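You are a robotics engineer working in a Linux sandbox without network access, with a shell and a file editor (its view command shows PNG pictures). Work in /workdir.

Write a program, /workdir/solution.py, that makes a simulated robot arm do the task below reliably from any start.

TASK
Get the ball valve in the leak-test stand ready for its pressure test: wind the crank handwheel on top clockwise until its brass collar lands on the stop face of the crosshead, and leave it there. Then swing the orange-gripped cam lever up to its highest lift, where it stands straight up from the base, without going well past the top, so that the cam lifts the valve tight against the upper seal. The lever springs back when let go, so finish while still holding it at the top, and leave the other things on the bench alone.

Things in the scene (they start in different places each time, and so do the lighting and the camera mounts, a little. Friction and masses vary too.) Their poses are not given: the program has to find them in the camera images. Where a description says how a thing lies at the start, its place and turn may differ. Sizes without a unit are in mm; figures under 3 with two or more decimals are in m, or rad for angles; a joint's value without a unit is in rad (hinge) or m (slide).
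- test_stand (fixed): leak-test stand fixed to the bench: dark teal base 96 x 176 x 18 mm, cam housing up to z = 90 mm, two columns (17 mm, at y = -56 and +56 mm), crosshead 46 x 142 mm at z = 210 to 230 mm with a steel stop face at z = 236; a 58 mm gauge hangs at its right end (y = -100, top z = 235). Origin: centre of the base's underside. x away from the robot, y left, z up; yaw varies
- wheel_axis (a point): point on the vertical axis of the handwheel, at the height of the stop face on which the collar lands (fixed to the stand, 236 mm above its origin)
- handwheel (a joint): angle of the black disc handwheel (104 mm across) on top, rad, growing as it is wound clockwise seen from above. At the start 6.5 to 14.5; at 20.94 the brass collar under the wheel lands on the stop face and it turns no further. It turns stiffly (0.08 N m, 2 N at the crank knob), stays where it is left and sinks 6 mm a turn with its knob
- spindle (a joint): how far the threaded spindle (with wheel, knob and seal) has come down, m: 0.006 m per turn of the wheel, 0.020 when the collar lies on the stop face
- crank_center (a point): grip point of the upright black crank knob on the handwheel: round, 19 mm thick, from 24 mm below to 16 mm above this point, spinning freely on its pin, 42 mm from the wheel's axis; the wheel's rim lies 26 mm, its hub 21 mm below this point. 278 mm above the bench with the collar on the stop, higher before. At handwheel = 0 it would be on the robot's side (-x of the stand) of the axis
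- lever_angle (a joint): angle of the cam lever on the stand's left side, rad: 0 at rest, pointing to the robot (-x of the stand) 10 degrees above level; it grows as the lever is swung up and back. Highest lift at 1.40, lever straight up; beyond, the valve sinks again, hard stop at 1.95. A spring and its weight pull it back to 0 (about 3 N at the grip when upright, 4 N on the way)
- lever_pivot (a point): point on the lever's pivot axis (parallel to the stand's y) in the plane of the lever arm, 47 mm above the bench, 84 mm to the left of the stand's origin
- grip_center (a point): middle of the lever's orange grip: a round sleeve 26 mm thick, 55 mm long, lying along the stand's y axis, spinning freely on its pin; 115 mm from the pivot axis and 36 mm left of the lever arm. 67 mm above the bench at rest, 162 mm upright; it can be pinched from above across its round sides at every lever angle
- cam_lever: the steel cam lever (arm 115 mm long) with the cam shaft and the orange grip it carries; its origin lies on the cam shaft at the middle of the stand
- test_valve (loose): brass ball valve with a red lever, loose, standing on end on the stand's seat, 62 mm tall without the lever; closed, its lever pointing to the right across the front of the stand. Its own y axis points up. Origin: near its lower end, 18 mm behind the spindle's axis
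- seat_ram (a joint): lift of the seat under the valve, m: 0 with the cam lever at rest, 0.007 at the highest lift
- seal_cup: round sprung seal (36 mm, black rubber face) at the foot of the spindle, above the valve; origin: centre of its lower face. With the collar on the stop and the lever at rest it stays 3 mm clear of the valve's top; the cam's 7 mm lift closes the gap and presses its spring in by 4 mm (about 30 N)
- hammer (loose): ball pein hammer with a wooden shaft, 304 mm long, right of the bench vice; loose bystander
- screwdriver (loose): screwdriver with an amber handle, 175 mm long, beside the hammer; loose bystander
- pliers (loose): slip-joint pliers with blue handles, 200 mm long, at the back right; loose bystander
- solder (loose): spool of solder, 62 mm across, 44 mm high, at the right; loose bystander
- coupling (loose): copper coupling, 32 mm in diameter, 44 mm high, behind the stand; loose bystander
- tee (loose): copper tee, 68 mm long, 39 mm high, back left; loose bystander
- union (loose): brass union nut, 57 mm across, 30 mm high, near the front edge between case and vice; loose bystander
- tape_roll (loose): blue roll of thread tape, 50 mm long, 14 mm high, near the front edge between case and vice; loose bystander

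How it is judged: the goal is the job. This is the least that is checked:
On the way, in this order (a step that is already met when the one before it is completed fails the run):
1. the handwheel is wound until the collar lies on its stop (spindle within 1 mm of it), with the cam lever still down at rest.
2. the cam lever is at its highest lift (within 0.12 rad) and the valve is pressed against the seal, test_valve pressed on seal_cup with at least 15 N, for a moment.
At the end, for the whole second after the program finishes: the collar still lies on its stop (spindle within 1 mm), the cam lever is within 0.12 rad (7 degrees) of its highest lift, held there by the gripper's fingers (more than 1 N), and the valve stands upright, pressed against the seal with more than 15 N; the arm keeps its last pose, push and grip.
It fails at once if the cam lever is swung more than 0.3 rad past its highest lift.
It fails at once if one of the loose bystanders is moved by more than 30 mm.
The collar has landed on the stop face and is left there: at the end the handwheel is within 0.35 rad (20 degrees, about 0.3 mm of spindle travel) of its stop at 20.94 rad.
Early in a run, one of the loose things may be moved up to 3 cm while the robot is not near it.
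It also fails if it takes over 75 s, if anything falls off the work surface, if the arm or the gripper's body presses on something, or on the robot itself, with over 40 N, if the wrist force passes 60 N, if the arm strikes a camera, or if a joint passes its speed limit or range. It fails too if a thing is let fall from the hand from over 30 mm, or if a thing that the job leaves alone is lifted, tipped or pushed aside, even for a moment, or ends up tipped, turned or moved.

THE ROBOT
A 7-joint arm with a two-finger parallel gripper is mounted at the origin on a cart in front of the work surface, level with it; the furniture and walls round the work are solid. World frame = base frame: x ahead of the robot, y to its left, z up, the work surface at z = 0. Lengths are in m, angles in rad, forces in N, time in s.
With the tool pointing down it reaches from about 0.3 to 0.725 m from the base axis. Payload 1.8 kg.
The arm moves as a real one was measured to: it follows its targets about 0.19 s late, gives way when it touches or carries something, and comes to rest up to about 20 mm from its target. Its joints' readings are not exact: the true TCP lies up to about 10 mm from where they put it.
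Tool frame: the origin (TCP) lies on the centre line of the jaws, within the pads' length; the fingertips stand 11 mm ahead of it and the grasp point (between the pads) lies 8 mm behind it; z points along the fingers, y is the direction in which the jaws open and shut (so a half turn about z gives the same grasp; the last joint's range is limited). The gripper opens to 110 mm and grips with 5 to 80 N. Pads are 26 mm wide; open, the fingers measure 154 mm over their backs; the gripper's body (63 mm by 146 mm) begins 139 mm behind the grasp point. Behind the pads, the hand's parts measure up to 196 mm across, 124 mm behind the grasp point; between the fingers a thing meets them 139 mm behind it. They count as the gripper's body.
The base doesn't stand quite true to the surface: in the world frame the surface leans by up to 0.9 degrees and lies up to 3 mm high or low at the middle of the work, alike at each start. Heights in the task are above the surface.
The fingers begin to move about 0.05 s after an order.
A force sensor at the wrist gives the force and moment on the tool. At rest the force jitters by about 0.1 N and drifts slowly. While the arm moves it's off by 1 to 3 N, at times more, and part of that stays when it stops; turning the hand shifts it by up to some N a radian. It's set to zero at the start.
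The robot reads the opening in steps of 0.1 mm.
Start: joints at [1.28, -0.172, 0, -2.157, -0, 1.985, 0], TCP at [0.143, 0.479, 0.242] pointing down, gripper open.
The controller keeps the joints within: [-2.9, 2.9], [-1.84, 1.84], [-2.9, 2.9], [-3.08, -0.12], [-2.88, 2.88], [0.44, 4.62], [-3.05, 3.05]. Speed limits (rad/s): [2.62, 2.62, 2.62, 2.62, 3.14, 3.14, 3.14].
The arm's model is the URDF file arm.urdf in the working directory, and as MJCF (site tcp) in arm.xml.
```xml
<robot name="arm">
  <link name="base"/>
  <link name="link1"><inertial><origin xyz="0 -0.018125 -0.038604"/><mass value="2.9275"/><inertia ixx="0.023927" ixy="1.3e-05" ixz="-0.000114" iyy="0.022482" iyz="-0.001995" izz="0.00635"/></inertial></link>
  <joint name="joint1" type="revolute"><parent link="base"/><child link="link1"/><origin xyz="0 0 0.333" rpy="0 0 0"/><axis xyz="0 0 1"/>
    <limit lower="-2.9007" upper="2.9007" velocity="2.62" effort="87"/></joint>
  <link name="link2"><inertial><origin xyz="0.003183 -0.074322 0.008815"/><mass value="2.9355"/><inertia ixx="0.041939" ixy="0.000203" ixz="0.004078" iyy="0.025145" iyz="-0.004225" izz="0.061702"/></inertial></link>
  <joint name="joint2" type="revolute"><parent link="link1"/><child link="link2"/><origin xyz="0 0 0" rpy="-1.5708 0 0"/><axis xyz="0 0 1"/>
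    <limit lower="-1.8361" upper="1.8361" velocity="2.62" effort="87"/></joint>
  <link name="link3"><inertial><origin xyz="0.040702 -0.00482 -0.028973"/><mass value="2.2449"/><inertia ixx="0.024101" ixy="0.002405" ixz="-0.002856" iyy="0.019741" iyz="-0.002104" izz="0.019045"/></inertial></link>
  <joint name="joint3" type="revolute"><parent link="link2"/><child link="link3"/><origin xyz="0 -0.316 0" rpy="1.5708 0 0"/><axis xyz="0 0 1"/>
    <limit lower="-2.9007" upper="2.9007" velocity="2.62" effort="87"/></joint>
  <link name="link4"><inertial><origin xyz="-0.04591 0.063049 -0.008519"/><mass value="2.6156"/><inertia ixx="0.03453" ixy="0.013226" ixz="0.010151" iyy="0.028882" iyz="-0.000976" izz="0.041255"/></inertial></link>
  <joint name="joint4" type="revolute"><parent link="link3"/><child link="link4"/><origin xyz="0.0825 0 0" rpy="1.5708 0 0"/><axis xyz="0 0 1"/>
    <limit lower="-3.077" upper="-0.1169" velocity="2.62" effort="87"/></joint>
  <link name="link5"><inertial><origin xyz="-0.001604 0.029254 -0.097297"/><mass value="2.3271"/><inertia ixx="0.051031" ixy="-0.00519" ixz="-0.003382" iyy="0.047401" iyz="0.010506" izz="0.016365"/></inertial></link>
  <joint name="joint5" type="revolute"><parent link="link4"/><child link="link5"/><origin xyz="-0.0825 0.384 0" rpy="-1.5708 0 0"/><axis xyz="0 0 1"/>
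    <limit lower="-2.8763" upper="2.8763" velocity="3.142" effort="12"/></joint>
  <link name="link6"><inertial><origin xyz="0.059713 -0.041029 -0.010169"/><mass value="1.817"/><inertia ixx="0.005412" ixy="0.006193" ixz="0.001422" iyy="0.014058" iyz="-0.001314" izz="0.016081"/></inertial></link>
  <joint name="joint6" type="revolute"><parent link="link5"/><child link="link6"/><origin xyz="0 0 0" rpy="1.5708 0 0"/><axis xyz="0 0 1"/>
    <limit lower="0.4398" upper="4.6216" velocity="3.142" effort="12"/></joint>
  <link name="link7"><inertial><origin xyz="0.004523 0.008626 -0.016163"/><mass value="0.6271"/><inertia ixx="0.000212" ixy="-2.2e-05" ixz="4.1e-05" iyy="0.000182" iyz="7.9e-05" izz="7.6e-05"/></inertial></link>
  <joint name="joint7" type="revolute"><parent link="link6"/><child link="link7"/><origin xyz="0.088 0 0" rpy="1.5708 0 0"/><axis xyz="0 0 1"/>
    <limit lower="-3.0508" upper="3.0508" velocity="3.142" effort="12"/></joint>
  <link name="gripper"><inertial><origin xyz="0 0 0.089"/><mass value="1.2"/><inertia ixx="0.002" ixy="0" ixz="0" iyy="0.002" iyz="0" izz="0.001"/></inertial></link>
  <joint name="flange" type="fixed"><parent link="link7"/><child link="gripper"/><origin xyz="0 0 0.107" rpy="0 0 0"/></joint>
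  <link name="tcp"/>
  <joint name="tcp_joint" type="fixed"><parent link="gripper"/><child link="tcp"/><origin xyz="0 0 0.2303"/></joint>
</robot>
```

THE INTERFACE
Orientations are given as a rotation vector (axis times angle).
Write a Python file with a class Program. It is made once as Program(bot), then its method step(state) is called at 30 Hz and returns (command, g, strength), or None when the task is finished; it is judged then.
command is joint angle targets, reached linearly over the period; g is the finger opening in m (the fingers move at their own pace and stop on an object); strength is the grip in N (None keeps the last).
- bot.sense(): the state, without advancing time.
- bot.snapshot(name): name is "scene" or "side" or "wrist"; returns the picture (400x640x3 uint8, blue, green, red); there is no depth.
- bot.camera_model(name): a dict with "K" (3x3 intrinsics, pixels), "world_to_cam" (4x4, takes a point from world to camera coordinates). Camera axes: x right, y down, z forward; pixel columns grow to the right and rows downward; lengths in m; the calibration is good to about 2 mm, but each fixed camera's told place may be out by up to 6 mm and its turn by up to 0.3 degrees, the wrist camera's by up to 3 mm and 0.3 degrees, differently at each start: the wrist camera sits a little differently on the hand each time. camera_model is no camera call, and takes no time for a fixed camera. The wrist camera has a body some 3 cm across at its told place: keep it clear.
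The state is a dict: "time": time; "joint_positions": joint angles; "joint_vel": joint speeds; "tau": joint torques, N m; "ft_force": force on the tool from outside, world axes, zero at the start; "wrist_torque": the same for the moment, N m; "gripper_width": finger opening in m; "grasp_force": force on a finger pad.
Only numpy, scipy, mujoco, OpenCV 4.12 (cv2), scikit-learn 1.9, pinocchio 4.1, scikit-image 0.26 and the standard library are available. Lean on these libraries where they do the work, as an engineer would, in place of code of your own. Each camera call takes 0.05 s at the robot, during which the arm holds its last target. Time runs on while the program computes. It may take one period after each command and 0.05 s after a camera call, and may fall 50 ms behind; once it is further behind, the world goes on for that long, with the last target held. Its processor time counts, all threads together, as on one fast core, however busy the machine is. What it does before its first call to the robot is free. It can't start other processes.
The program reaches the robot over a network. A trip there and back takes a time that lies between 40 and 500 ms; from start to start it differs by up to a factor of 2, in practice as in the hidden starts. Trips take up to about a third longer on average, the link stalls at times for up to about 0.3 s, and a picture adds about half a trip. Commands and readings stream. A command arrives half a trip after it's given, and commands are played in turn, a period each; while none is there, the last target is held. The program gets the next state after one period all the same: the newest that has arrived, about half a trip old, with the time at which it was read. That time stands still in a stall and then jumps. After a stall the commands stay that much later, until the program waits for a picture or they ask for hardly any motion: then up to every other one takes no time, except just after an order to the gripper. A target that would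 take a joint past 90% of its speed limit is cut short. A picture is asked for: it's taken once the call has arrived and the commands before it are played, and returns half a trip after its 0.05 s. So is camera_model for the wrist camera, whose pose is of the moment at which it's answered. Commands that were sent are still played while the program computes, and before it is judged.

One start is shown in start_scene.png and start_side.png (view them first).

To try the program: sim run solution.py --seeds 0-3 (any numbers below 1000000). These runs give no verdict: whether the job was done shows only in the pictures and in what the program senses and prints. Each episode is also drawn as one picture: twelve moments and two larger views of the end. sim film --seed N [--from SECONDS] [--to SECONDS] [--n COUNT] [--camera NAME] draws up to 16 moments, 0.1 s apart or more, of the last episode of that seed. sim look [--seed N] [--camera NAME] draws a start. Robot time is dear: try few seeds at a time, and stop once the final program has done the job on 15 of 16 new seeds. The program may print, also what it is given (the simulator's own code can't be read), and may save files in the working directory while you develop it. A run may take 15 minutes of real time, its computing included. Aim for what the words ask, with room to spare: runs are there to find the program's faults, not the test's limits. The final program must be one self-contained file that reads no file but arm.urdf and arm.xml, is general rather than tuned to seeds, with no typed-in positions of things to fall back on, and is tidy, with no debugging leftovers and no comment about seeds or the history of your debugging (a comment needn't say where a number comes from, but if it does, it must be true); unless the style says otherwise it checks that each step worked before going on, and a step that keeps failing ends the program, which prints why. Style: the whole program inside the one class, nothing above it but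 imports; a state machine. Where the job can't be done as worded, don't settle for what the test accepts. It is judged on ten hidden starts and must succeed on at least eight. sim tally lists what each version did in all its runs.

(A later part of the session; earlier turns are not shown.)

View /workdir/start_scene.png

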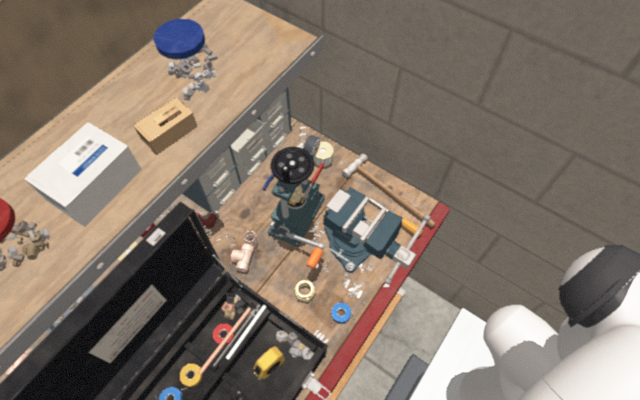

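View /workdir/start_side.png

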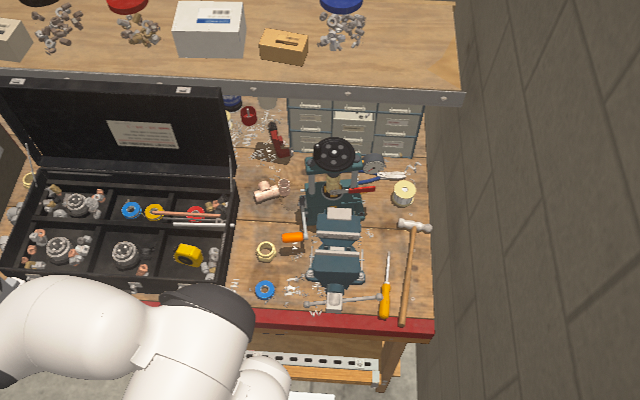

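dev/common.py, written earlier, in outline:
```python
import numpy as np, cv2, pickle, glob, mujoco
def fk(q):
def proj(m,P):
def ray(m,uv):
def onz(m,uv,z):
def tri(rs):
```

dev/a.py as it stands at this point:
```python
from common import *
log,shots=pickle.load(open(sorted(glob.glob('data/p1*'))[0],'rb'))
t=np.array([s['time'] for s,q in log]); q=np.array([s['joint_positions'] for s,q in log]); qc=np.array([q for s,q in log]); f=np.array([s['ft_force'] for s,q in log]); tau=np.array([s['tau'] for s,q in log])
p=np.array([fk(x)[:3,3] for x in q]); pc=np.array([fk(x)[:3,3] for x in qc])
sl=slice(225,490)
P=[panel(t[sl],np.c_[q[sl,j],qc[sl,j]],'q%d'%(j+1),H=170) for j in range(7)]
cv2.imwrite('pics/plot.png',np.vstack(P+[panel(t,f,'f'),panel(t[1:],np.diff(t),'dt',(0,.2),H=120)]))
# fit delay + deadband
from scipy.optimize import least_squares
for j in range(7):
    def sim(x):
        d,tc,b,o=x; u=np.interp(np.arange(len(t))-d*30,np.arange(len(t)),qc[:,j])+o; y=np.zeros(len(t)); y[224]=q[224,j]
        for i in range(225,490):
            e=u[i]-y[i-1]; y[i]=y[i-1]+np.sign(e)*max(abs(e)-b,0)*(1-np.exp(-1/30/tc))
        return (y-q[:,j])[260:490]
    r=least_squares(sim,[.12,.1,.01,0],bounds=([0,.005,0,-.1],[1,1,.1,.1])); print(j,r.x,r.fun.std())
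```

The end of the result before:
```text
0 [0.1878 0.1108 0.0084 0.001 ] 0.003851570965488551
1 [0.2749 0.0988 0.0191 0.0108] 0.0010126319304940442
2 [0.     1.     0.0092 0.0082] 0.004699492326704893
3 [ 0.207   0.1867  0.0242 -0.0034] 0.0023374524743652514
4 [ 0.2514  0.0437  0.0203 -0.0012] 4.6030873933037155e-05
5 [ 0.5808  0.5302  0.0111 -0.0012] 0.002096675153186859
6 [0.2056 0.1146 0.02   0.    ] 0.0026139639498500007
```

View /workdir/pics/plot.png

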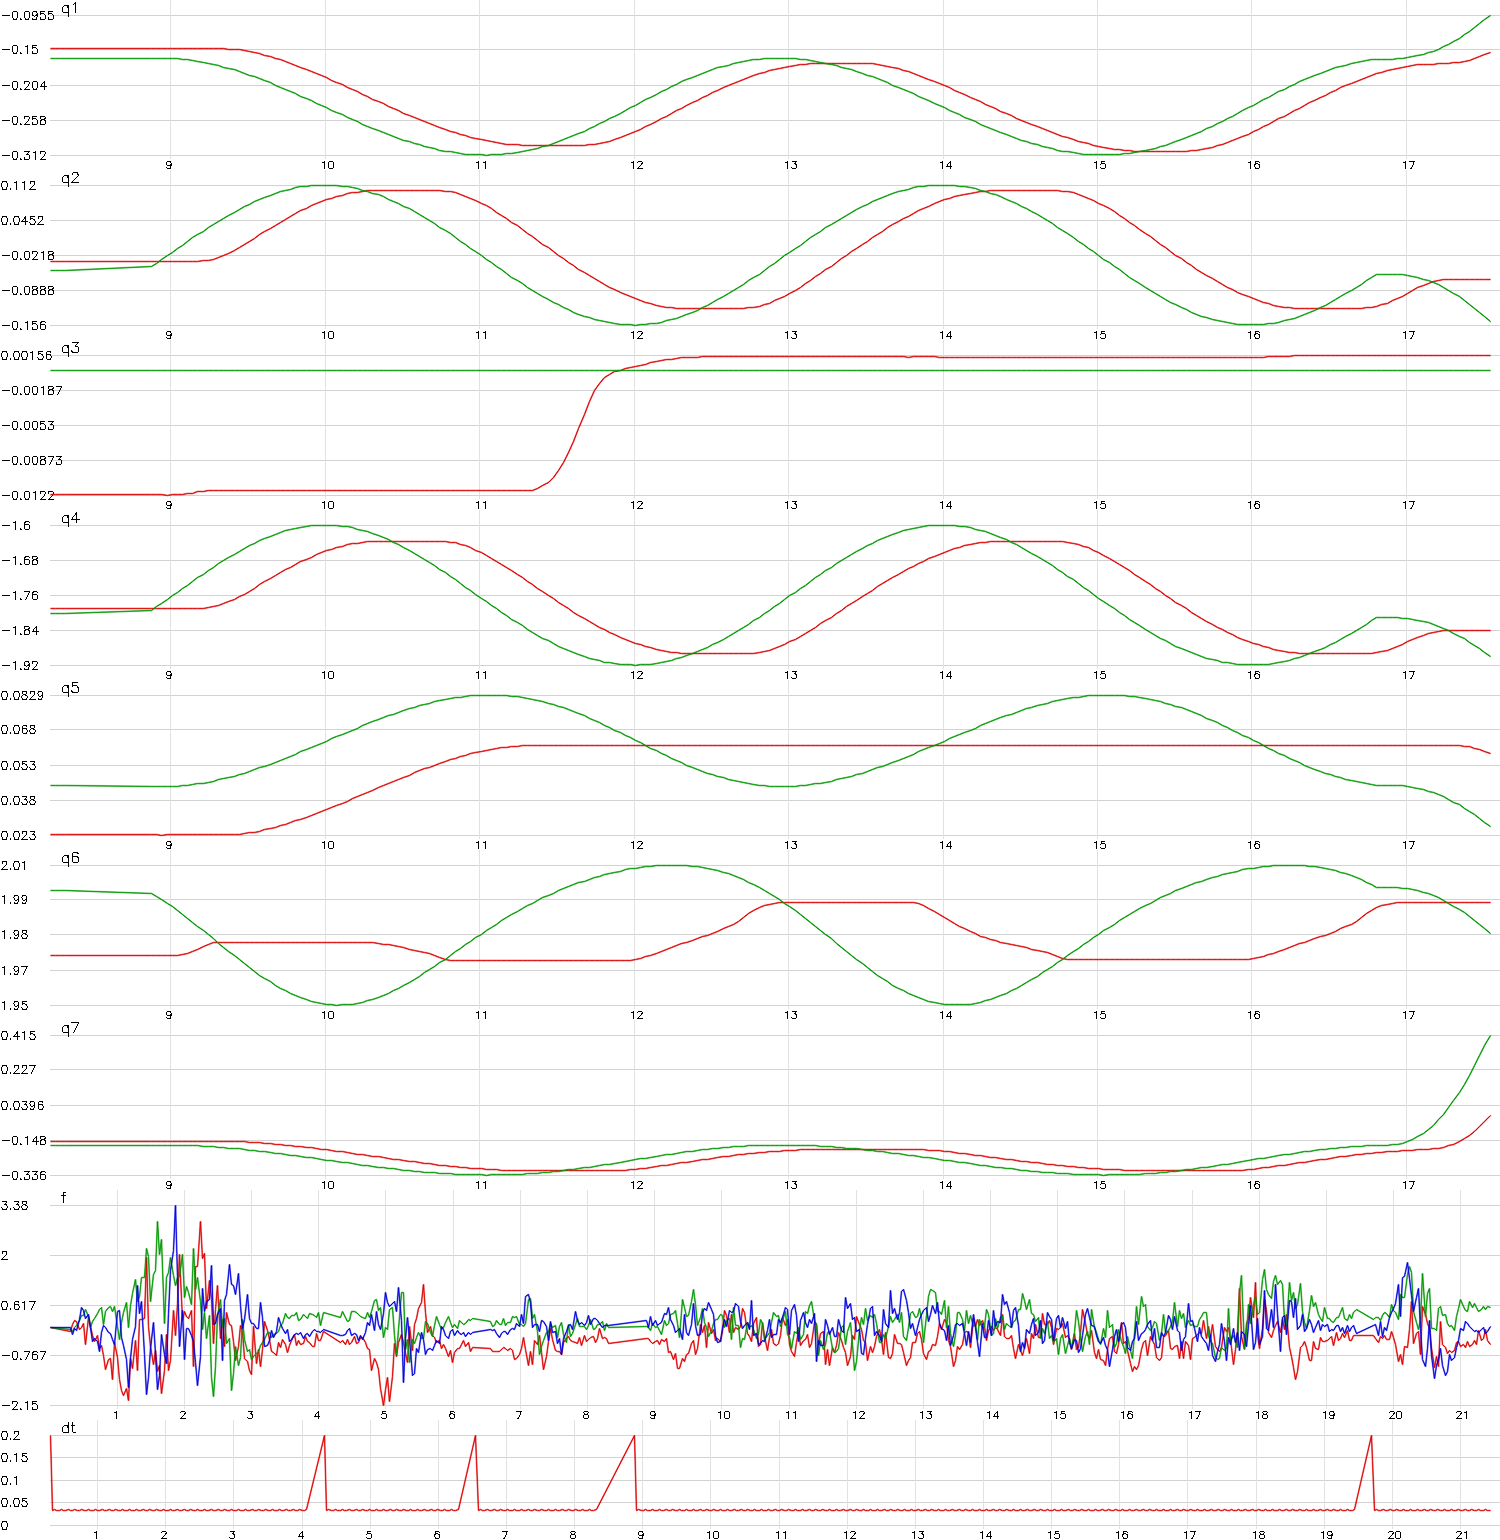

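```bash
cd /workdir; cat > dev/a.py <<'E'
from common import *
from scipy.optimize import least_squares
log,shots=pickle.load(open(sorted(glob.glob('data/p1*'))[0],'rb'))
def sample(img,m,P):
    uv=proj(m,P.reshape(-1,3)).reshape(P.shape[0],-1,2).astype(np.float32)
    return cv2.remap(img.astype(np.float32),uv[...,0],uv[...,1],cv2.INTER_LINEAR,borderMode=cv2.BORDER_REPLICATE).reshape(P.shape[:-1]+img.shape[2:])
W=[s for s in shots if s[0]=='wrist']
a=np.linspace(0,2*np.pi,90,endpoint=False); U=np.c_[np.cos(a),np.sin(a),0*a]
out=[]
for c,im,m,st in W[:4]:
    C=np.array([.643,-.088,.26])
    g=np.arange(-.04,.04,.002); G=C+np.stack(np.meshgrid(g,g,[0]),-1).reshape(-1,3)
    L=np.log(im.max(2)+10.)
    s=np.clip(sample(L,m,G[:,None]+.057*U[::3])-sample(L,m,G[:,None]+.047*U[::3]),-.5,.5).mean(1); C=G[s.argmax()]; print(s.max(),C)
    for w in (.007,.003):
        r=np.arange(.052-w,.052+w,.00025); S=sample(L,m,C+U[:,None]*r[:,None]); d=S[:,4:]-S[:,:-4]; k=d.argmax(1)
        uv=proj(m,C+U*r[k+2][:,None]); rs=[ray(m,u) for u in uv]; o=rs[0][0]; dd=np.array([x[1] for x in rs])
        f=lambda c:np.linalg.norm((o+dd*((c[2]-o[2])/dd[:,2])[:,None]-c),axis=1)-.052
        R=least_squares(f,C,loss='cauchy',f_scale=.0004,x_scale=.001); C=R.x; print(C,np.mean(abs(R.fun)<.001),np.median(abs(R.fun)))
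    g=np.arange(.08,-.08,-.0004); X,Y=np.meshgrid(g,g,indexing='ij'); out.append(sample(im,m,C+np.stack([X,Y,0*X],-1)).astype(np.uint8))
    hsv=cv2.cvtColor(im,cv2.COLOR_BGR2HSV); u=proj(m,[.4987,-.0042,.06])[0].astype(int); out.append(cv2.resize(im[u[1]-40:u[1]+40,u[0]-40:u[0]+40],(400,400),interpolation=cv2.INTER_NEAREST)); print(hsv[u[1]-15:u[1]+15:2,u[0]].T)
cv2.imwrite('pics/z.png',np.vstack([np.hstack(out[::2]),np.hstack(out[1::2])]))
# hub/knob triangulation
def cen(im,u):
    u=np.round(np.array(u)/1.5).astype(int); p=im[u[1]-8:u[1]+9,u[0]-8:u[0]+9].mean(2); p=np.clip(p-130,0,30); y,x=np.mgrid[-8:9,-8:9]; return u+[(p*x).sum()/p.sum(),(p*y).sum()/p.sum()]
for pts in ([(542,198),(500,301),(500,305),(344,136)],[(541,240),(493,364),(492,379),(382,139)]):
    rs=[ray(w[2],cen(w[1],p)) for w,p in zip(W,pts)]; P=tri(rs[:3]); print(P,tri(rs),[np.linalg.norm(np.cross(P-o,d)).round(4) for o,d in rs])
E
python3 dev/a.py
```

View /workdir/pics/z.png

```text
0.3878309 [ 0.641 -0.094  0.26 ]
[ 0.6402 -0.0944  0.2708] 0.7555555555555555 0.0002800808336846962
[ 0.6403 -0.0944  0.2705] 0.9333333333333333 0.0002822146601079954
[[ 18  17  18  18  19  14  13  13  15  14  13  13  16  17  15]
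 [ 72  69  71  70  69 110 169 162 157 155 163 174  92  83  84]
 [174 180 175 168 166 160 220 242 245 246 239 216 171 168 173]]
0.44800848 [ 0.639 -0.092  0.26 ]
[ 0.6397 -0.0933  0.2673] 0.8222222222222222 0.00025371433737210805
[ 0.6397 -0.0934  0.2667] 0.8666666666666667 0.00022779802728299658
[[ 14  16  17  18  17  19  12  12  12  12  12  11  11  12  17]
 [ 81  82  78  85  90  82 169 195 177 181 182 175 192 152  95]
 [101  96  88  93  99 106 128 141 156 156 161 159 146 119  91]]
0.46376202 [ 0.635 -0.092  0.26 ]
[ 0.6394 -0.0924  0.2673] 0.8 0.00030710815353366533
[ 0.6394 -0.0924  0.2669] 0.8444444444444444 0.00022494901599329903
[[ 20  17  16  18  17  19  11  12  12  12  13  13  12  13  17]
 [ 85  82  83  77  88  78 180 184 184 185 180 179 192 199 109]
 [ 90  90  92 103 104 104 126 143 150 154 159 157 150 145  94]]
0.4147323 [ 0.651 -0.092  0.26 ]
[ 0.6431 -0.092   0.2736] 0.9222222222222223 0.00028938099303275205
[ 0.6429 -0.0919  0.2738] 0.9444444444444444 0.0003195724318854551
[[ 13  13  13  13  13  14  13  13  13  14  13  14  14  13  13]
 [159 160 160 160 160 157 159 159 158 159 155 160 159 156 165]
 [224 229 230 233 235 240 240 241 242 241 242 241 241 241 238]]
[ 0.6395 -0.0929  0.2827] [ 0.6394 -0.0922  0.2869] [np.float64(0.0008), np.float64(0.0002), np.float64(0.0009), np.float64(0.0027)]
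[ 0.5982 -0.0867  0.3266] [ 0.5982 -0.0863  0.326 ] [np.float64(0.0013), np.float64(0.003), np.float64(0.0017), np.float64(0.0019)]
```

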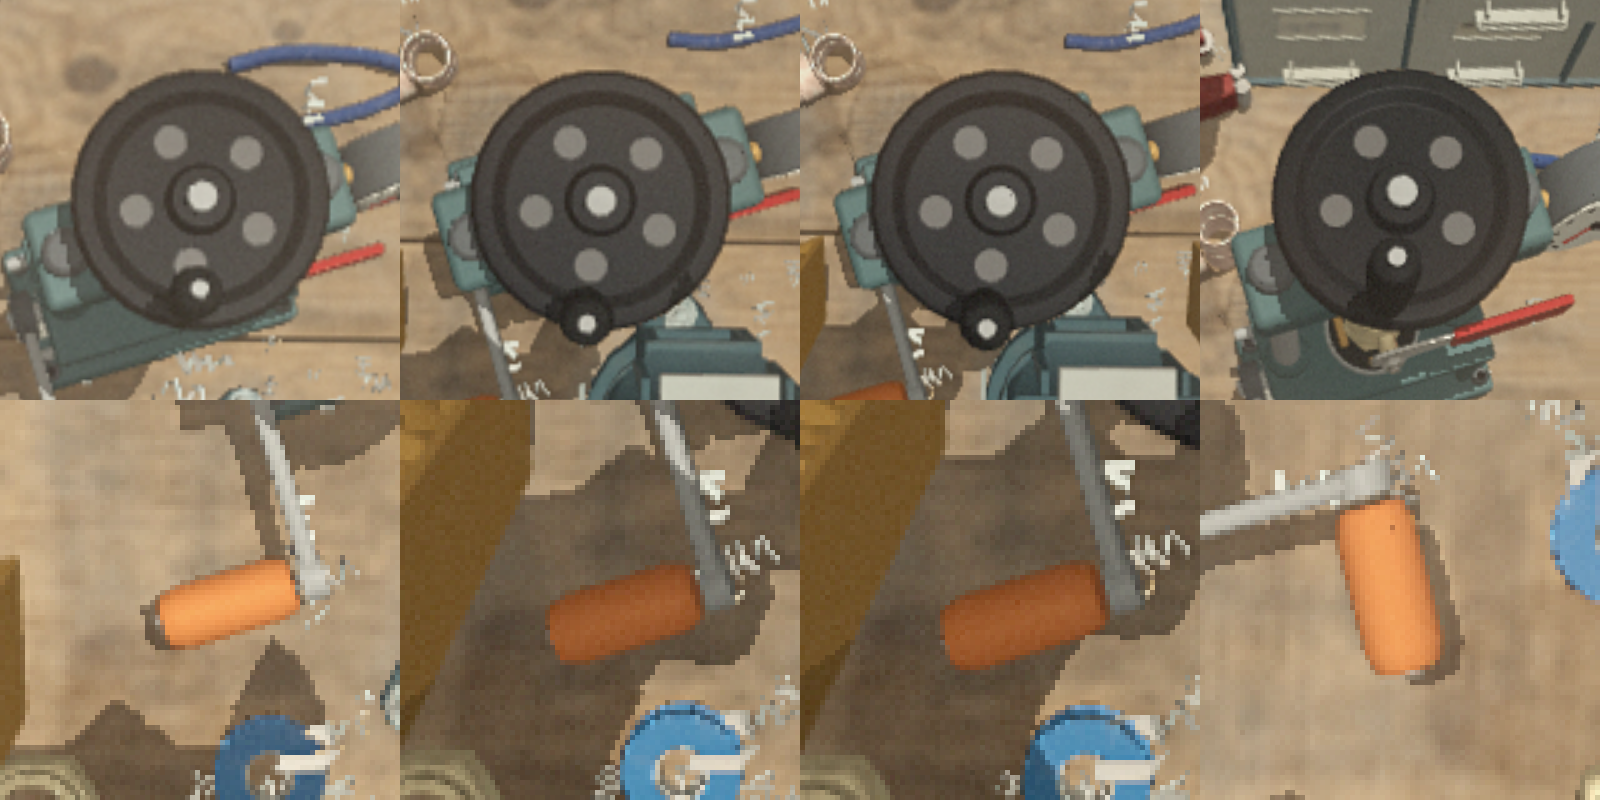

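```bash
cd /workdir; cat > solution.py <<'E'
import cv2
import mujoco
import numpy as np
from scipy.optimize import least_squares
from scipy.spatial.transform import Rotation


class Program:
    """Winds the handwheel down to its stop, then holds the cam lever upright.

    A state machine: every state is a generator that yields once per control
    period and returns the name of the next state. Positions of the hand are
    those of the grasp point between the pads. Units are m, rad, N and s.
    """

    # The stand. Wheel angles grow clockwise from the world's -x axis.
    RIM_RADIUS = 0.052
    RIM_HEIGHT = 0.257            # middle of its range of travel
    CRANK_RADIUS = 0.042
    CRANK_ABOVE_RIM = 0.034       # above the plane fitted to the rim's outline
    CAP_ABOVE_CRANK = 0.017       # bright cap on top of the knob
    KNOB_WIDTH = 0.019
    SINK_PER_RAD = 0.006 / (2 * np.pi)
    STOP_ANGLE = 20.94
    TRAVEL_RANGE = (STOP_ANGLE - 14.5, STOP_ANGLE - 6.5)
    LEVER_LENGTH = 0.115
    LEVER_REST = np.radians(10)
    LEVER_TOP = 1.40
    GRIP_AT_REST = np.array([-LEVER_LENGTH * np.cos(LEVER_REST), 0.120, 0.067])
    GRIP_WIDTH = 0.026
    GRIP_LENGTH = 0.055

    # The robot.
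    DT = 1 / 30
    GRASP_BEHIND_TCP = 0.008
    JOINT_FRICTION = np.array([0.009, 0.016, 0.008, 0.019, 0.016, 0.016, 0.016])
    JOINT_SAG = np.array([0, 0.010, 0, -0.002, 0, 0, 0])
    UP = np.array([0.0, 0.0, 1.0])

    # The job.
    TRAVEL_HEIGHT = 0.39
    CRANK_TILT = 0.2              # keeps the elbow bent at the far side of the wheel
    LEVER_TILT = 0.3              # leans the hand away from the shelf at the top
    OPEN_WIDE, OPEN_NARROW = 0.11, 0.058
    GRIP_FORCE = 40.0
    BUMP_FORCE = 12.0
    STOP_FORCE = 8.0
    JAM_FORCE = 28.0
    GIVE = 0.0012                 # m/s of giving way per N of unwanted force
    TRIES = 3
    TIME_LIMIT = 72.0

    def __init__(self, bot):
        self.model = mujoco.MjModel.from_xml_path("arm.xml")
        self.data = mujoco.MjData(self.model)
        self.bot = bot
        self.states = {
            "survey": self.survey,
            "find_crank": self.find_crank,
            "grasp_crank": self.grasp_crank,
            "wind": self.wind,
            "check_wheel": self.check_wheel,
            "find_lever": self.find_lever,
            "grasp_lever": self.grasp_lever,
            "swing": self.swing,
            "hold": self.hold,
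        }
        self.routine = self.survey()
        self.failures = {}

        self.sensed = None
        self.pos = None               # measured hand position
        self.force = np.zeros(3)      # smoothed wrist force
        self.force_zero = np.zeros(3)
        self.goal = self.goal_rot = self.q_goal = None
        self.trim = np.zeros(3)       # added to the goal to cancel sag and strain
        self.slack = np.zeros(7)      # -1..1, the way each joint last moved
        self.opening = self.OPEN_WIDE

        self.yaw = None               # of the stand
        self.axis = None              # centre of the wheel's rim
        self.crank = None
        self.grip = None              # centre of the lever's grip at rest
        self.pivot = None             # the lever's axis, in the plane of the hand
        self.wound = 0.0

    # ------------------------------------------------------------ state machine

    def step(self, state):
        self.read(state)
        if state["time"] > self.TIME_LIMIT:
            print("stopped: out of time")
            return None
        while True:
            try:
                next(self.routine)
                return self.joint_command(), self.opening, self.GRIP_FORCE
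            except StopIteration as ended:
                if ended.value not in self.states:
                    return None
                self.routine = self.states[ended.value]()

    def retry(self, why, state):
        """Names the state to try again from, or gives up if this keeps failing."""
        self.failures[why] = self.failures.get(why, 0) + 1
        if self.failures[why] >= self.TRIES:
            print(f"stopped: {why}")
            return "failed"
        print(f"trying again: {why}")
        return state

    def survey(self):
        """Finds the stand roughly with the two fixed cameras."""
        found = [self.locate_stand(self.picture(name)) for name in ("scene", "side")]
        found = sorted((f for f in found if f), key=lambda f: -f[0])
        if not found:
            yield from self.wait(0.5)
            return self.retry("the fixed cameras do not show the stand", "survey")
        agreed = [f[1:] for f in found if np.linalg.norm(f[2] - found[0][2]) < 0.04]
        self.axis, self.grip = np.mean(agreed, axis=0)
        self.yaw = self.stand_yaw(self.axis, self.grip)
        return "find_crank"

    def find_crank(self):
        if not (yield from self.go_above_wheel()):
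            print("stopped: touched something on the way to the wheel")
            return "failed"
        if not self.look_at_wheel():
            return self.retry("cannot see the wheel and its knob", "find_crank")
        return "grasp_crank"

    def grasp_crank(self):
        rot = self.hand_rotation(0, self.CRANK_TILT)
        # Held high, so that the fingertips pass well above the hub and the rim.
        target = self.crank + 0.008 * self.UP
        if (yield from self.grasp(target, rot, 0.05, self.KNOB_WIDTH)):
            return "wind"
        yield from self.let_go(self.TRAVEL_HEIGHT)
        return self.retry("missed the crank knob", "find_crank")

    def wind(self):
        """Leads the knob round, slowly wherever the stop may be, until it blocks."""
        start = angle = lead = self.wheel_angle(self.pos)
        height, speed, history, trouble = self.goal[2], 0.0, [], None
        while True:
            angle += self.wrap(self.wheel_angle(self.pos) - angle)
            history.append((self.sensed["time"], angle))
            radial, forward = self.wheel_directions(angle)
            resistance = -self.contact() @ forward
            stalled = self.progress(history, 0.25) < 0.03
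            if resistance > self.STOP_FORCE and stalled:
                break
            if np.linalg.norm(self.contact()) > self.JAM_FORCE:
                trouble = "the crank jammed"
            elif not self.holding(self.KNOB_WIDTH):
                trouble = "lost the crank knob"
            elif self.progress(history, 3.0) < 0.1:
                trouble = "the wheel does not turn"
            elif self.wound + angle - start > self.TRAVEL_RANGE[1] + 1.0:
                trouble = "the wheel does not come to a stop"
            if trouble:
                break
            near_stop = self.past_stop(lead) > -0.55 and self.past_stop(angle) < 0.25
            wanted = 0.0 if lead - angle > 0.8 else 0.45 if near_stop else 1.2
            speed += np.clip(wanted - speed, -3 * self.DT, 2 * self.DT)
            lead += speed * self.DT
            self.goal = self.axis + self.CRANK_RADIUS * self.wheel_directions(lead)[0]
            self.goal[2] = height - self.SINK_PER_RAD * (lead - start)
            self.give_way(radial, self.UP)
            yield
        self.wound += angle - start

        # Ease off to a light push, so that letting go cannot turn the wheel back.
        for _ in range(30):
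            excess = max(-self.contact() @ forward - 0.5 * self.STOP_FORCE, 0.0)
            self.trim -= self.GIVE * self.DT * excess * forward
            self.give_way(radial, self.UP)
            yield
        yield from self.let_go(self.TRAVEL_HEIGHT)
        if not trouble and self.wound < self.TRAVEL_RANGE[0] - 0.5:
            trouble = "the wheel blocks too early"
        return self.retry(trouble, "find_crank") if trouble else "check_wheel"

    def check_wheel(self):
        """Confirms that the knob has been left where it stands at the stop."""
        if not (yield from self.go_above_wheel()):
            print("stopped: touched something above the wheel")
            return "failed"
        if not self.look_at_wheel():
            return self.retry("cannot see the wound wheel", "check_wheel")
        error = self.past_stop(self.wheel_angle(self.crank))
        print(f"wheel wound by {self.wound:.2f} rad, knob {error:+.2f} rad from the stop")
        if abs(error) > 0.17:
            return self.retry("the wheel is not at its stop", "grasp_crank")
        return "find_lever"

    def find_lever(self):
        rot = self.lever_rotation(0)
        self.opening = self.OPEN_WIDE
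        for height in (max(self.goal[2], 0.2), 0.2):
            if not (yield from self.move(np.r_[self.grip[:2], height], rot, 0.16)):
                print("stopped: touched something on the way to the lever")
                return "failed"
        yield from self.wait(0.5)
        grip = self.locate_grip(self.picture("wrist"))
        if grip is None:
            return self.retry("cannot see the lever's grip", "find_lever")
        self.grip = grip
        self.yaw = self.stand_yaw(self.axis, grip)
        return "grasp_lever"

    def grasp_lever(self):
        if (yield from self.grasp(self.grip, self.lever_rotation(0), 0.055, self.GRIP_WIDTH)):
            return "swing"
        yield from self.let_go(0.2)
        return self.retry("missed the lever's grip", "find_lever")

    def swing(self):
        """Carries the grip along its arc to the top."""
        self.pivot = self.pos - self.LEVER_LENGTH * self.lever_direction(0)
        self.trim += self.goal - self.pos
        self.goal = self.pos.copy()
        if (yield from self.turn_lever(0, self.LEVER_TOP, 4.0)):
            return "hold"
        return (yield from self.give_lever_back("the lever slipped or jammed"))

    def hold(self):
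        """Trims the lever to upright and checks that it stays there in the grasp."""
        steady = 0
        for _ in range(180):
            angle = self.lever_angle()
            error = self.LEVER_TOP - angle
            if not self.holding(self.GRIP_WIDTH):
                break
            steady = steady + 1 if abs(error) < 0.025 else 0
            if steady >= 24:
                print(f"done: lever held at {angle:.2f} rad")
                return "done"
            if abs(error) > 0.012:
                forward = self.lever_direction(angle + np.pi / 2)
                self.trim += self.DT * error * self.LEVER_LENGTH * forward
            self.give_way(self.lever_direction(angle), self.stand_axes()[:, 1])
            yield
        return (yield from self.give_lever_back("the lever does not stay at the top"))

    # ------------------------------------------------------------------ actions

    def wait(self, seconds):
        for _ in range(round(seconds / self.DT)):
            yield

    def ramp(self, seconds):
        """Smooth progress from 0 to 1, a value per period."""
        count = int(np.ceil(seconds / self.DT))
        u = np.arange(1, count + 1) / count
        return u * u * (3 - 2 * u)

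    def move(self, target, rot, speed, guarded=True):
        """Moves on a straight line. False if the hand bumps into something."""
        start, start_rot = self.goal.copy(), self.goal_rot
        turn = (rot * start_rot.inv()).as_rotvec()
        seconds = max(np.linalg.norm(target - start) / speed, np.linalg.norm(turn) / 1.0, 0.4)
        for u in self.ramp(seconds):
            if guarded and self.bumped():
                return False
            self.goal = start + u * (target - start)
            self.goal_rot = Rotation.from_rotvec(u * turn) * start_rot
            yield
        return True

    def settle(self, tolerance):
        """Trims the command until the hand is at its goal. False on a bump."""
        for tick in range(60):
            if self.bumped():
                return False
            if tick * self.DT > 0.45:
                error = self.goal - self.pos
                if np.linalg.norm(error) < tolerance:
                    break
                self.trim += 1.5 * self.DT * error
            yield
        return np.linalg.norm(self.goal - self.pos) < 0.008

    def go_above_wheel(self):
        """Brings the wrist camera over the wheel's axis and lets the arm come to rest."""
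        rot = self.hand_rotation(0, self.CRANK_TILT)
        self.opening = self.OPEN_WIDE
        target = np.array([self.axis[0] - 0.035, self.axis[1], self.TRAVEL_HEIGHT])
        route = [target]
        if np.linalg.norm(target - self.goal) > 0.3:
            # Gain height on the way, while still short of the things on the bench.
            route.insert(0, np.r_[(0.6 * self.goal + 0.4 * target)[:2], self.TRAVEL_HEIGHT])
        for point in route:
            if not (yield from self.move(point, rot, 0.2)):
                return False
        yield from self.wait(0.6)
        return True

    def grasp(self, target, rot, clearance, width):
        """Comes down on the target from above and pinches it. True if it is held."""
        self.opening = self.OPEN_NARROW
        for point, speed in ((target + clearance * self.UP, 0.1), (target, 0.05)):
            if not ((yield from self.move(point, rot, speed)) and (yield from self.settle(0.002))):
                return False
        self.force_zero = self.force.copy()
        self.opening = 0.0
        for _ in range(60):
            if self.holding(width):
                yield from self.wait(0.3)
                break
            yield
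        return self.holding(width)

    def let_go(self, height):
        """Opens the fingers and rises to the given height."""
        self.opening = self.OPEN_NARROW
        for _ in range(45):
            if self.sensed["gripper_width"] > self.OPEN_NARROW - 0.004:
                break
            yield
        self.goal = self.goal + self.trim
        self.trim = np.zeros(3)
        yield from self.move(np.r_[self.pos[:2], height], self.goal_rot, 0.1, guarded=False)

    def turn_lever(self, start, end, seconds):
        """Leads the held grip along its arc. False if it slips out or jams."""
        for u in self.ramp(seconds):
            if not self.holding(self.GRIP_WIDTH) or np.linalg.norm(self.contact()) > self.JAM_FORCE:
                return False
            lead = start + u * (end - start)
            self.goal = self.pivot + self.LEVER_LENGTH * self.lever_direction(lead)
            self.goal_rot = self.lever_rotation(lead)
            self.give_way(self.lever_direction(self.lever_angle()), self.stand_axes()[:, 1])
            yield
        yield from self.wait(0.4)
        return True

    def give_lever_back(self, why):
        """Lowers the lever if it is still held, lets go and asks for another try."""
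        angle = self.lever_angle()
        self.goal, self.trim = self.pos.copy(), np.zeros(3)
        yield from self.wait(0.5)
        yield from self.turn_lever(angle, 0, 2.5)
        yield from self.let_go(0.24)
        return self.retry(why, "find_lever")

    def give_way(self, *directions):
        """Lets the hand drift along directions in which the mechanism guides it."""
        for direction in directions:
            self.trim += self.GIVE * self.DT * (self.contact() @ direction) * direction

    # ------------------------------------------------------------------ the arm

    def read(self, state):
        self.sensed = state
        self.pos, rot = self.forward(state["joint_positions"])
        self.force += 0.4 * (state["ft_force"] - self.force)
        if self.goal is None:
            self.goal, self.goal_rot = self.pos.copy(), rot
            self.q_goal = np.array(state["joint_positions"])

    def contact(self):
        return self.force - self.force_zero

    def bumped(self):
        return np.linalg.norm(self.contact()) > self.BUMP_FORCE

    def holding(self, width):
        return abs(self.sensed["gripper_width"] - width) < 0.005 and self.sensed["grasp_force"] > 5

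    def forward(self, q):
        self.data.qpos[:] = q
        mujoco.mj_kinematics(self.model, self.data)
        rot = self.data.site_xmat[0].reshape(3, 3)
        return self.data.site_xpos[0] - self.GRASP_BEHIND_TCP * rot[:, 2], Rotation.from_matrix(rot)

    def inverse(self, target, target_rot):
        """Damped least squares from the last solution, keeping the elbow upright."""
        q = self.q_goal.copy()
        jac = np.zeros((6, 7))
        for _ in range(4):
            pos, rot = self.forward(q)
            mujoco.mj_comPos(self.model, self.data)
            mujoco.mj_jacSite(self.model, self.data, jac[:3], jac[3:], 0)
            rows = np.vstack([jac, 0.3 * np.eye(7)[2], 0.01 * np.eye(7)])
            error = np.r_[target - pos, (target_rot * rot.inv()).as_rotvec(), -0.3 * q[2], np.zeros(7)]
            q += np.linalg.lstsq(rows, error, rcond=None)[0]
        low, high = self.model.jnt_range.T
        return np.clip(q, low + 0.06, high - 0.06)

    def joint_command(self):
        """Joint targets, set ahead by as much as friction and sag hold the joints back."""
        q = self.inverse(self.goal + self.trim, self.goal_rot)
        change = np.clip(q - self.q_goal, -1.6 * self.DT, 1.6 * self.DT)
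        self.q_goal = self.q_goal + change
        self.slack = np.clip(self.slack + np.clip(change / 0.004, -0.4, 0.4), -1, 1)
        return self.q_goal + self.slack * self.JOINT_FRICTION - self.JOINT_SAG

    @staticmethod
    def hand_rotation(yaw, tilt, spin=0.0):
        """Fingers down and tilted forward; unspun, the camera is on the far side."""
        return Rotation.from_euler("ZYZX", [yaw, -tilt, spin, np.pi]) if False else (
            Rotation.from_euler("ZYZ", [yaw, -tilt, spin]) * Rotation.from_euler("X", np.pi))

    # ----------------------------------------------------- geometry of the stand

    @staticmethod
    def wrap(angle):
        return (angle + np.pi) % (2 * np.pi) - np.pi

    @staticmethod
    def progress(history, seconds):
        """Growth of the logged angle in the last seconds; infinite if the log is shorter."""
        now, angle = history[-1]
        return next((angle - old for then, old in reversed(history) if now - then >= seconds), np.inf)

    def stand_yaw(self, axis, grip):
        dx, dy = (grip - axis)[:2]
        return self.wrap(np.arctan2(dy, dx) - np.arctan2(self.GRIP_AT_REST[1], self.GRIP_AT_REST[0]))

    def stand_axes(self):
        return Rotation.from_euler("z", self.yaw).as_matrix()

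    def wheel_angle(self, point):
        return np.arctan2(point[1] - self.axis[1], self.axis[0] - point[0])

    @staticmethod
    def wheel_directions(angle):
        """Outward and clockwise directions at this angle of the wheel."""
        cos, sin = np.cos(angle), np.sin(angle)
        return np.array([-cos, sin, 0.0]), np.array([sin, cos, 0.0])

    def past_stop(self, angle):
        """How far this angle lies past that of the stop, whole turns aside."""
        return self.wrap(angle + self.yaw - self.STOP_ANGLE)

    def lever_direction(self, angle):
        rise = angle + self.LEVER_REST
        return self.stand_axes() @ [-np.cos(rise), 0, np.sin(rise)]

    def lever_angle(self):
        x, _, z = self.stand_axes().T @ (self.pos - self.pivot)
        return np.arctan2(z, -x) - self.LEVER_REST

    def lever_rotation(self, angle):
        """Jaws across the grip, with the camera on the stand's side, away from the case."""
        return self.hand_rotation(self.yaw, self.LEVER_TILT * angle / self.LEVER_TOP, -np.pi / 2)

    # ------------------------------------------------------------------- vision

    def picture(self, name):
        image = self.bot.snapshot(name)
        camera = self.bot.camera_model(name)
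        return {"image": image, "value": image.max(axis=2).astype(np.float32),
                "P": camera["K"] @ camera["world_to_cam"][:3]}

    @staticmethod
    def project(view, points):
        pixels = points @ view["P"][:, :3].T + view["P"][:, 3]
        return pixels[..., :2] / pixels[..., 2:]

    @staticmethod
    def on_level(view, pixels, height):
        """Where the rays through these pixels meet the level plane at this height."""
        back = np.linalg.inv(view["P"][:, :3])
        origin = -back @ view["P"][:, 3]
        rays = pixels @ back[:, :2].T + back[:, 2]
        return origin + rays * (height - origin[2]) / rays[..., 2:]

    def brightness(self, view, points):
        """Image brightness at an n x m array of world points."""
        pixels = self.project(view, points).astype(np.float32)
        return cv2.remap(view["value"], pixels, None, cv2.INTER_LINEAR, borderMode=cv2.BORDER_REPLICATE)

    @staticmethod
    def circle(count):
        angles = np.linspace(0, 2 * np.pi, count, endpoint=False)
        return np.c_[np.cos(angles), np.sin(angles), np.zeros(count)]

    def best_disc(self, view, centres):
        """Score and place of the centre that best suits a dark disc of the wheel's size."""
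        inside, outside = (
            np.log(10 + self.brightness(view, centres[:, None] + radius * self.circle(30)))
            for radius in (self.RIM_RADIUS - 0.007, self.RIM_RADIUS + 0.006))
        scores = np.clip(outside - inside, -0.5, 0.5).mean(axis=1)
        return scores.max(), centres[scores.argmax()]

    def orange_patches(self, view, height):
        """Centre, length and width of the orange patches of about the grip's size."""
        hsv = cv2.cvtColor(view["image"], cv2.COLOR_BGR2HSV)
        mask = cv2.inRange(hsv, (6, 125, 90), (16, 255, 255))
        mask = cv2.morphologyEx(mask, cv2.MORPH_OPEN, np.ones((3, 3), np.uint8))
        for outline in cv2.findContours(mask, cv2.RETR_EXTERNAL, cv2.CHAIN_APPROX_NONE)[0]:
            flat = self.on_level(view, outline[:, 0].astype(float), height)[:, :2]
            centre, sides, _ = cv2.minAreaRect(flat.astype(np.float32))
            if 0.035 < max(sides) < 0.08 and 0.013 < min(sides) < 0.042:
                yield np.r_[centre, height], outline[:, 0]

    def locate_stand(self, view):
        """Score, wheel centre and grip centre: an orange patch with a dark disc in the right place."""
        spokes = np.hypot(*self.GRIP_AT_REST[:2]) + np.arange(-0.016, 0.017, 0.004)
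        bearings = np.arctan2(-self.GRIP_AT_REST[1], -self.GRIP_AT_REST[0]) + np.arange(-1.0, 1.0, 0.02)
        offsets = np.array([[r * np.cos(b), r * np.sin(b), self.RIM_HEIGHT - self.GRIP_AT_REST[2]]
                            for r in spokes for b in bearings])
        found = [(*self.best_disc(view, grip + offsets), grip)
                 for grip, _ in self.orange_patches(view, self.GRIP_AT_REST[2])]
        return max((f for f in found if f[0] > 0.25), key=lambda f: f[0], default=None)

    def look_at_wheel(self):
        """Updates the wheel's centre and the crank's place from a wrist picture."""
        view = self.picture("wrist")
        axis = self.locate_rim(view)
        crank = None if axis is None else self.locate_crank(view, axis)
        if crank is None:
            return False
        self.axis, self.crank = axis, crank
        return True

    def locate_rim(self, view):
        """Centre of the wheel; its height follows from the size of its outline."""
        steps = np.arange(-0.04, 0.041, 0.002)
        grid = np.stack(np.meshgrid(steps, steps, [0.0]), axis=-1).reshape(-1, 3)
        score, centre = self.best_disc(view, self.axis + grid)
        spokes = self.circle(90)
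        for reach in (0.007, 0.003):
            radii = self.RIM_RADIUS + np.arange(-reach, reach, 0.00025)
            profile = np.log(10 + self.brightness(view, centre + spokes[:, None] * radii[:, None]))
            edges = radii[2 + (profile[:, 4:] - profile[:, :-4]).argmax(axis=1)]
            pixels = self.project(view, centre + spokes * edges[:, None])
            fit = least_squares(
                lambda c: np.linalg.norm(self.on_level(view, pixels, c[2]) - c, axis=1) - self.RIM_RADIUS,
                centre, loss="cauchy", f_scale=0.0004, x_scale=0.001)
            centre = fit.x
        good = score > 0.2 and np.mean(abs(fit.fun) < 0.001) > 0.5
        return centre if good and abs(centre[2] - self.RIM_HEIGHT) < 0.035 else None

    def locate_crank(self, view, axis):
        """Grip point of the knob, found as a bright cap ringed by black on the crank circle."""
        top = axis + (self.CRANK_ABOVE_RIM + self.CAP_ABOVE_CRANK) * self.UP
        radii = self.CRANK_RADIUS + np.arange(-0.003, 0.0031, 0.001)
        places = (top + self.circle(360)[:, None] * radii[:, None]).reshape(-1, 3)
        cap = self.brightness(view, places[:, None] + 0.0015 * self.circle(8)).mean(axis=1)
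        ring = self.brightness(view, places[:, None] + 0.0065 * self.circle(12)).max(axis=1)
        contrast = np.log((cap + 10) / (ring + 10))
        if contrast.max() < 0.5:
            return None
        outward = places[contrast.argmax()] - top
        return axis + self.CRANK_RADIUS * outward / np.linalg.norm(outward) + self.CRANK_ABOVE_RIM * self.UP

    def locate_grip(self, view):
        """Centre of the lever's grip, from a cylinder fitted to its outline."""
        patches = [p for p in self.orange_patches(view, self.grip[2])
                   if np.linalg.norm(p[0] - self.grip) < 0.04]
        if not patches:
            return None
        centre, outline = min(patches, key=lambda p: np.linalg.norm(p[0] - self.grip))
        ring = 0.5 * self.GRIP_WIDTH * self.circle(36)[:, [0, 2, 1]]
        half = [0, 0.5 * self.GRIP_LENGTH, 0]
        sleeve = np.vstack([ring - half, ring + half])
        directions = self.circle(48)[:, :2].T
        extent = (outline @ directions).max(axis=0) + 0.3

        def misfit(pose):
            points = pose[:3] + Rotation.from_euler("z", pose[3]).apply(sleeve)
            return (self.project(view, points) @ directions).max(axis=0) - extent

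        fit = least_squares(misfit, np.r_[centre, self.yaw], loss="soft_l1", x_scale=[0.001, 0.001, 0.001, 0.01])
        self.dbg = fit
        return self.on_level(view, self.project(view, fit.x[:3]), self.axis[2] - 0.177)
E
python3 - <<'E'
s=open('/workdir/solution.py').read()
s=s.replace('''Rotation.from_euler("ZYZX", [yaw, -tilt, spin, np.pi]) if False else (
            Rotation.from_euler("ZYZ", [yaw, -tilt, spin]) * Rotation.from_euler("X", np.pi))''','''Rotation.from_euler("ZYZ", [yaw, -tilt, spin]) * Rotation.from_euler("X", np.pi)''')
open('/workdir/solution.py','w').write(s)
E
cat > dev/hook.py <<'E'

import pickle, time
Base=Program
class Program(Base):
    TOUCH=False
    def __init__(s,bot):
        Base.__init__(s,bot); s.log=[]; s.views=[]; s.notes={}; np.set_printoptions(precision=4,suppress=True)
    def picture(s,name):
        v=Base.picture(s,name); s.views.append((name,s.routine.__name__,{'image':v['image'],'P':v['P']},dict(axis=s.axis,grip=s.grip,yaw=s.yaw,pos=s.pos,t=s.sensed['time']))); return v
    def grasp_crank(s):
        if s.TOUCH:
            rot=s.hand_rotation(0,0); s.opening=0.; yield from s.wait(1)
            yield from s.move(s.crank+.058*s.UP,rot,.08); yield from s.settle(.0015); yield from s.wait(.5); s.picture('wrist'); f0=s.force.copy()
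            for i in range(250):
                s.goal=s.goal-s.UP*.008/30; yield
                if s.force[2]-f0[2]>3: break
            print('TOUCH implied crank z - vision',s.pos[2]-.019-.016-s.crank[2],s.pos-s.crank)
            yield from s.move(s.crank+.06*s.UP,rot,.08); s.opening=.058; yield from s.wait(.6)
        return (yield from Base.grasp_crank(s))
    def step(s,st):
        n=s.routine.__name__
        r=Base.step(s,st)
        s.log.append(dict(st=st,name=n,pos=s.pos,goal=s.goal.copy(),trim=s.trim.copy(),f=s.contact(),axis=s.axis,yaw=s.yaw,pivot=s.pivot,q=s.q_goal))
        if r is None or s.routine.__name__!=n:
            print('%.1f'%st['time'],n,'pos',s.pos,'w %.4f'%st['gripper_width'],{'survey':(s.axis,s.grip,s.yaw),'find_crank':(s.axis,s.crank),'check_wheel':(s.axis,s.crank),'find_lever':(s.grip,s.yaw,getattr(s,'dbg',None) and s.dbg.x)}.get(n,''))
        if r is None:
            for c in ('wrist','scene','side'): s.picture(c)
            f='data/r_%d.pkl'%(time.time()*1000); print(f); pickle.dump((s.log,s.views),open(f,'wb'))
        return r
E
cat > dev/off.py <<'E'
from common import *
import sys; sys.path.insert(0,'/workdir')
from solution import Program
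p=Program(None)
def V(im,m): return {'image':im,'value':im.max(2).astype(np.float32),'P':m['K']@m['world_to_cam'][:3]}
for f in sorted(glob.glob('data/p0*')):
    d=pickle.load(open(f,'rb'))
    for c in ['scene','side']:
        r=p.locate_stand(V(d[c],d[c+'_m'])); print(c,r,p.stand_yaw(*r[1:]))
log,shots=pickle.load(open(sorted(glob.glob('data/p1*'))[0],'rb'))
for c,im,m,st in shots:
    if c=='wrist':
        p.axis=np.array([.643,-.088,.257]); p.grip=np.array([.4987,-.0042,.067]); p.yaw=.28; v=V(im,m)
        a=p.locate_rim(v); print(a, None if a is None else p.locate_crank(v,a), p.locate_grip(v), p.dbg.x, p.dbg.fun.std())
E
python3 dev/off.py
```

```text
scene (np.float32(0.48951587), array([ 0.6349, -0.0833,  0.257 ]), array([ 0.4963, -0.0013,  0.067 ])) 0.28000000000000114
side (np.float32(0.4875946), array([ 0.6338, -0.0856,  0.257 ]), array([ 0.4936, -0.0064,  0.067 ])) 0.30000000000000115
scene (np.float32(0.45297432), array([ 0.6597, -0.1089,  0.257 ]), array([0.6036, 0.042 , 0.067 ])) -0.39999999999999947
side (np.float32(0.45087567), array([ 0.6543, -0.1093,  0.257 ]), array([0.5954, 0.0491, 0.067 ])) -0.39999999999999947
[ 0.6405 -0.0945  0.2696] [ 0.5991 -0.0872  0.3036] [ 0.5003 -0.0139  0.08  ] [ 0.4958 -0.0115  0.0254  0.2938] 0.5260152356496066
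[ 0.6397 -0.0935  0.2663] [ 0.5983 -0.0862  0.3003] [ 0.5011 -0.0145  0.08  ] [ 0.4867 -0.0079  0.0255  0.2625] 0.4455476336066125
[ 0.6394 -0.0925  0.2664] [ 0.598  -0.0859  0.3004] [ 0.5013 -0.0139  0.08  ] [ 0.4875 -0.0077  0.033   0.2911] 0.4140481687912032
[ 0.643  -0.092   0.2734] [ 0.6014 -0.0861  0.3074] [ 0.5038 -0.012   0.08  ] [ 0.5044 -0.0073  0.0316  0.291 ] 0.5419208134453625
[ 0.6659 -0.0894  0.2549] [ 0.6276 -0.0724  0.2889] [ 0.5021 -0.0095  0.08  ] [ 0.5049 -0.0041  0.0408  0.3041] 0.6476002635371747
```

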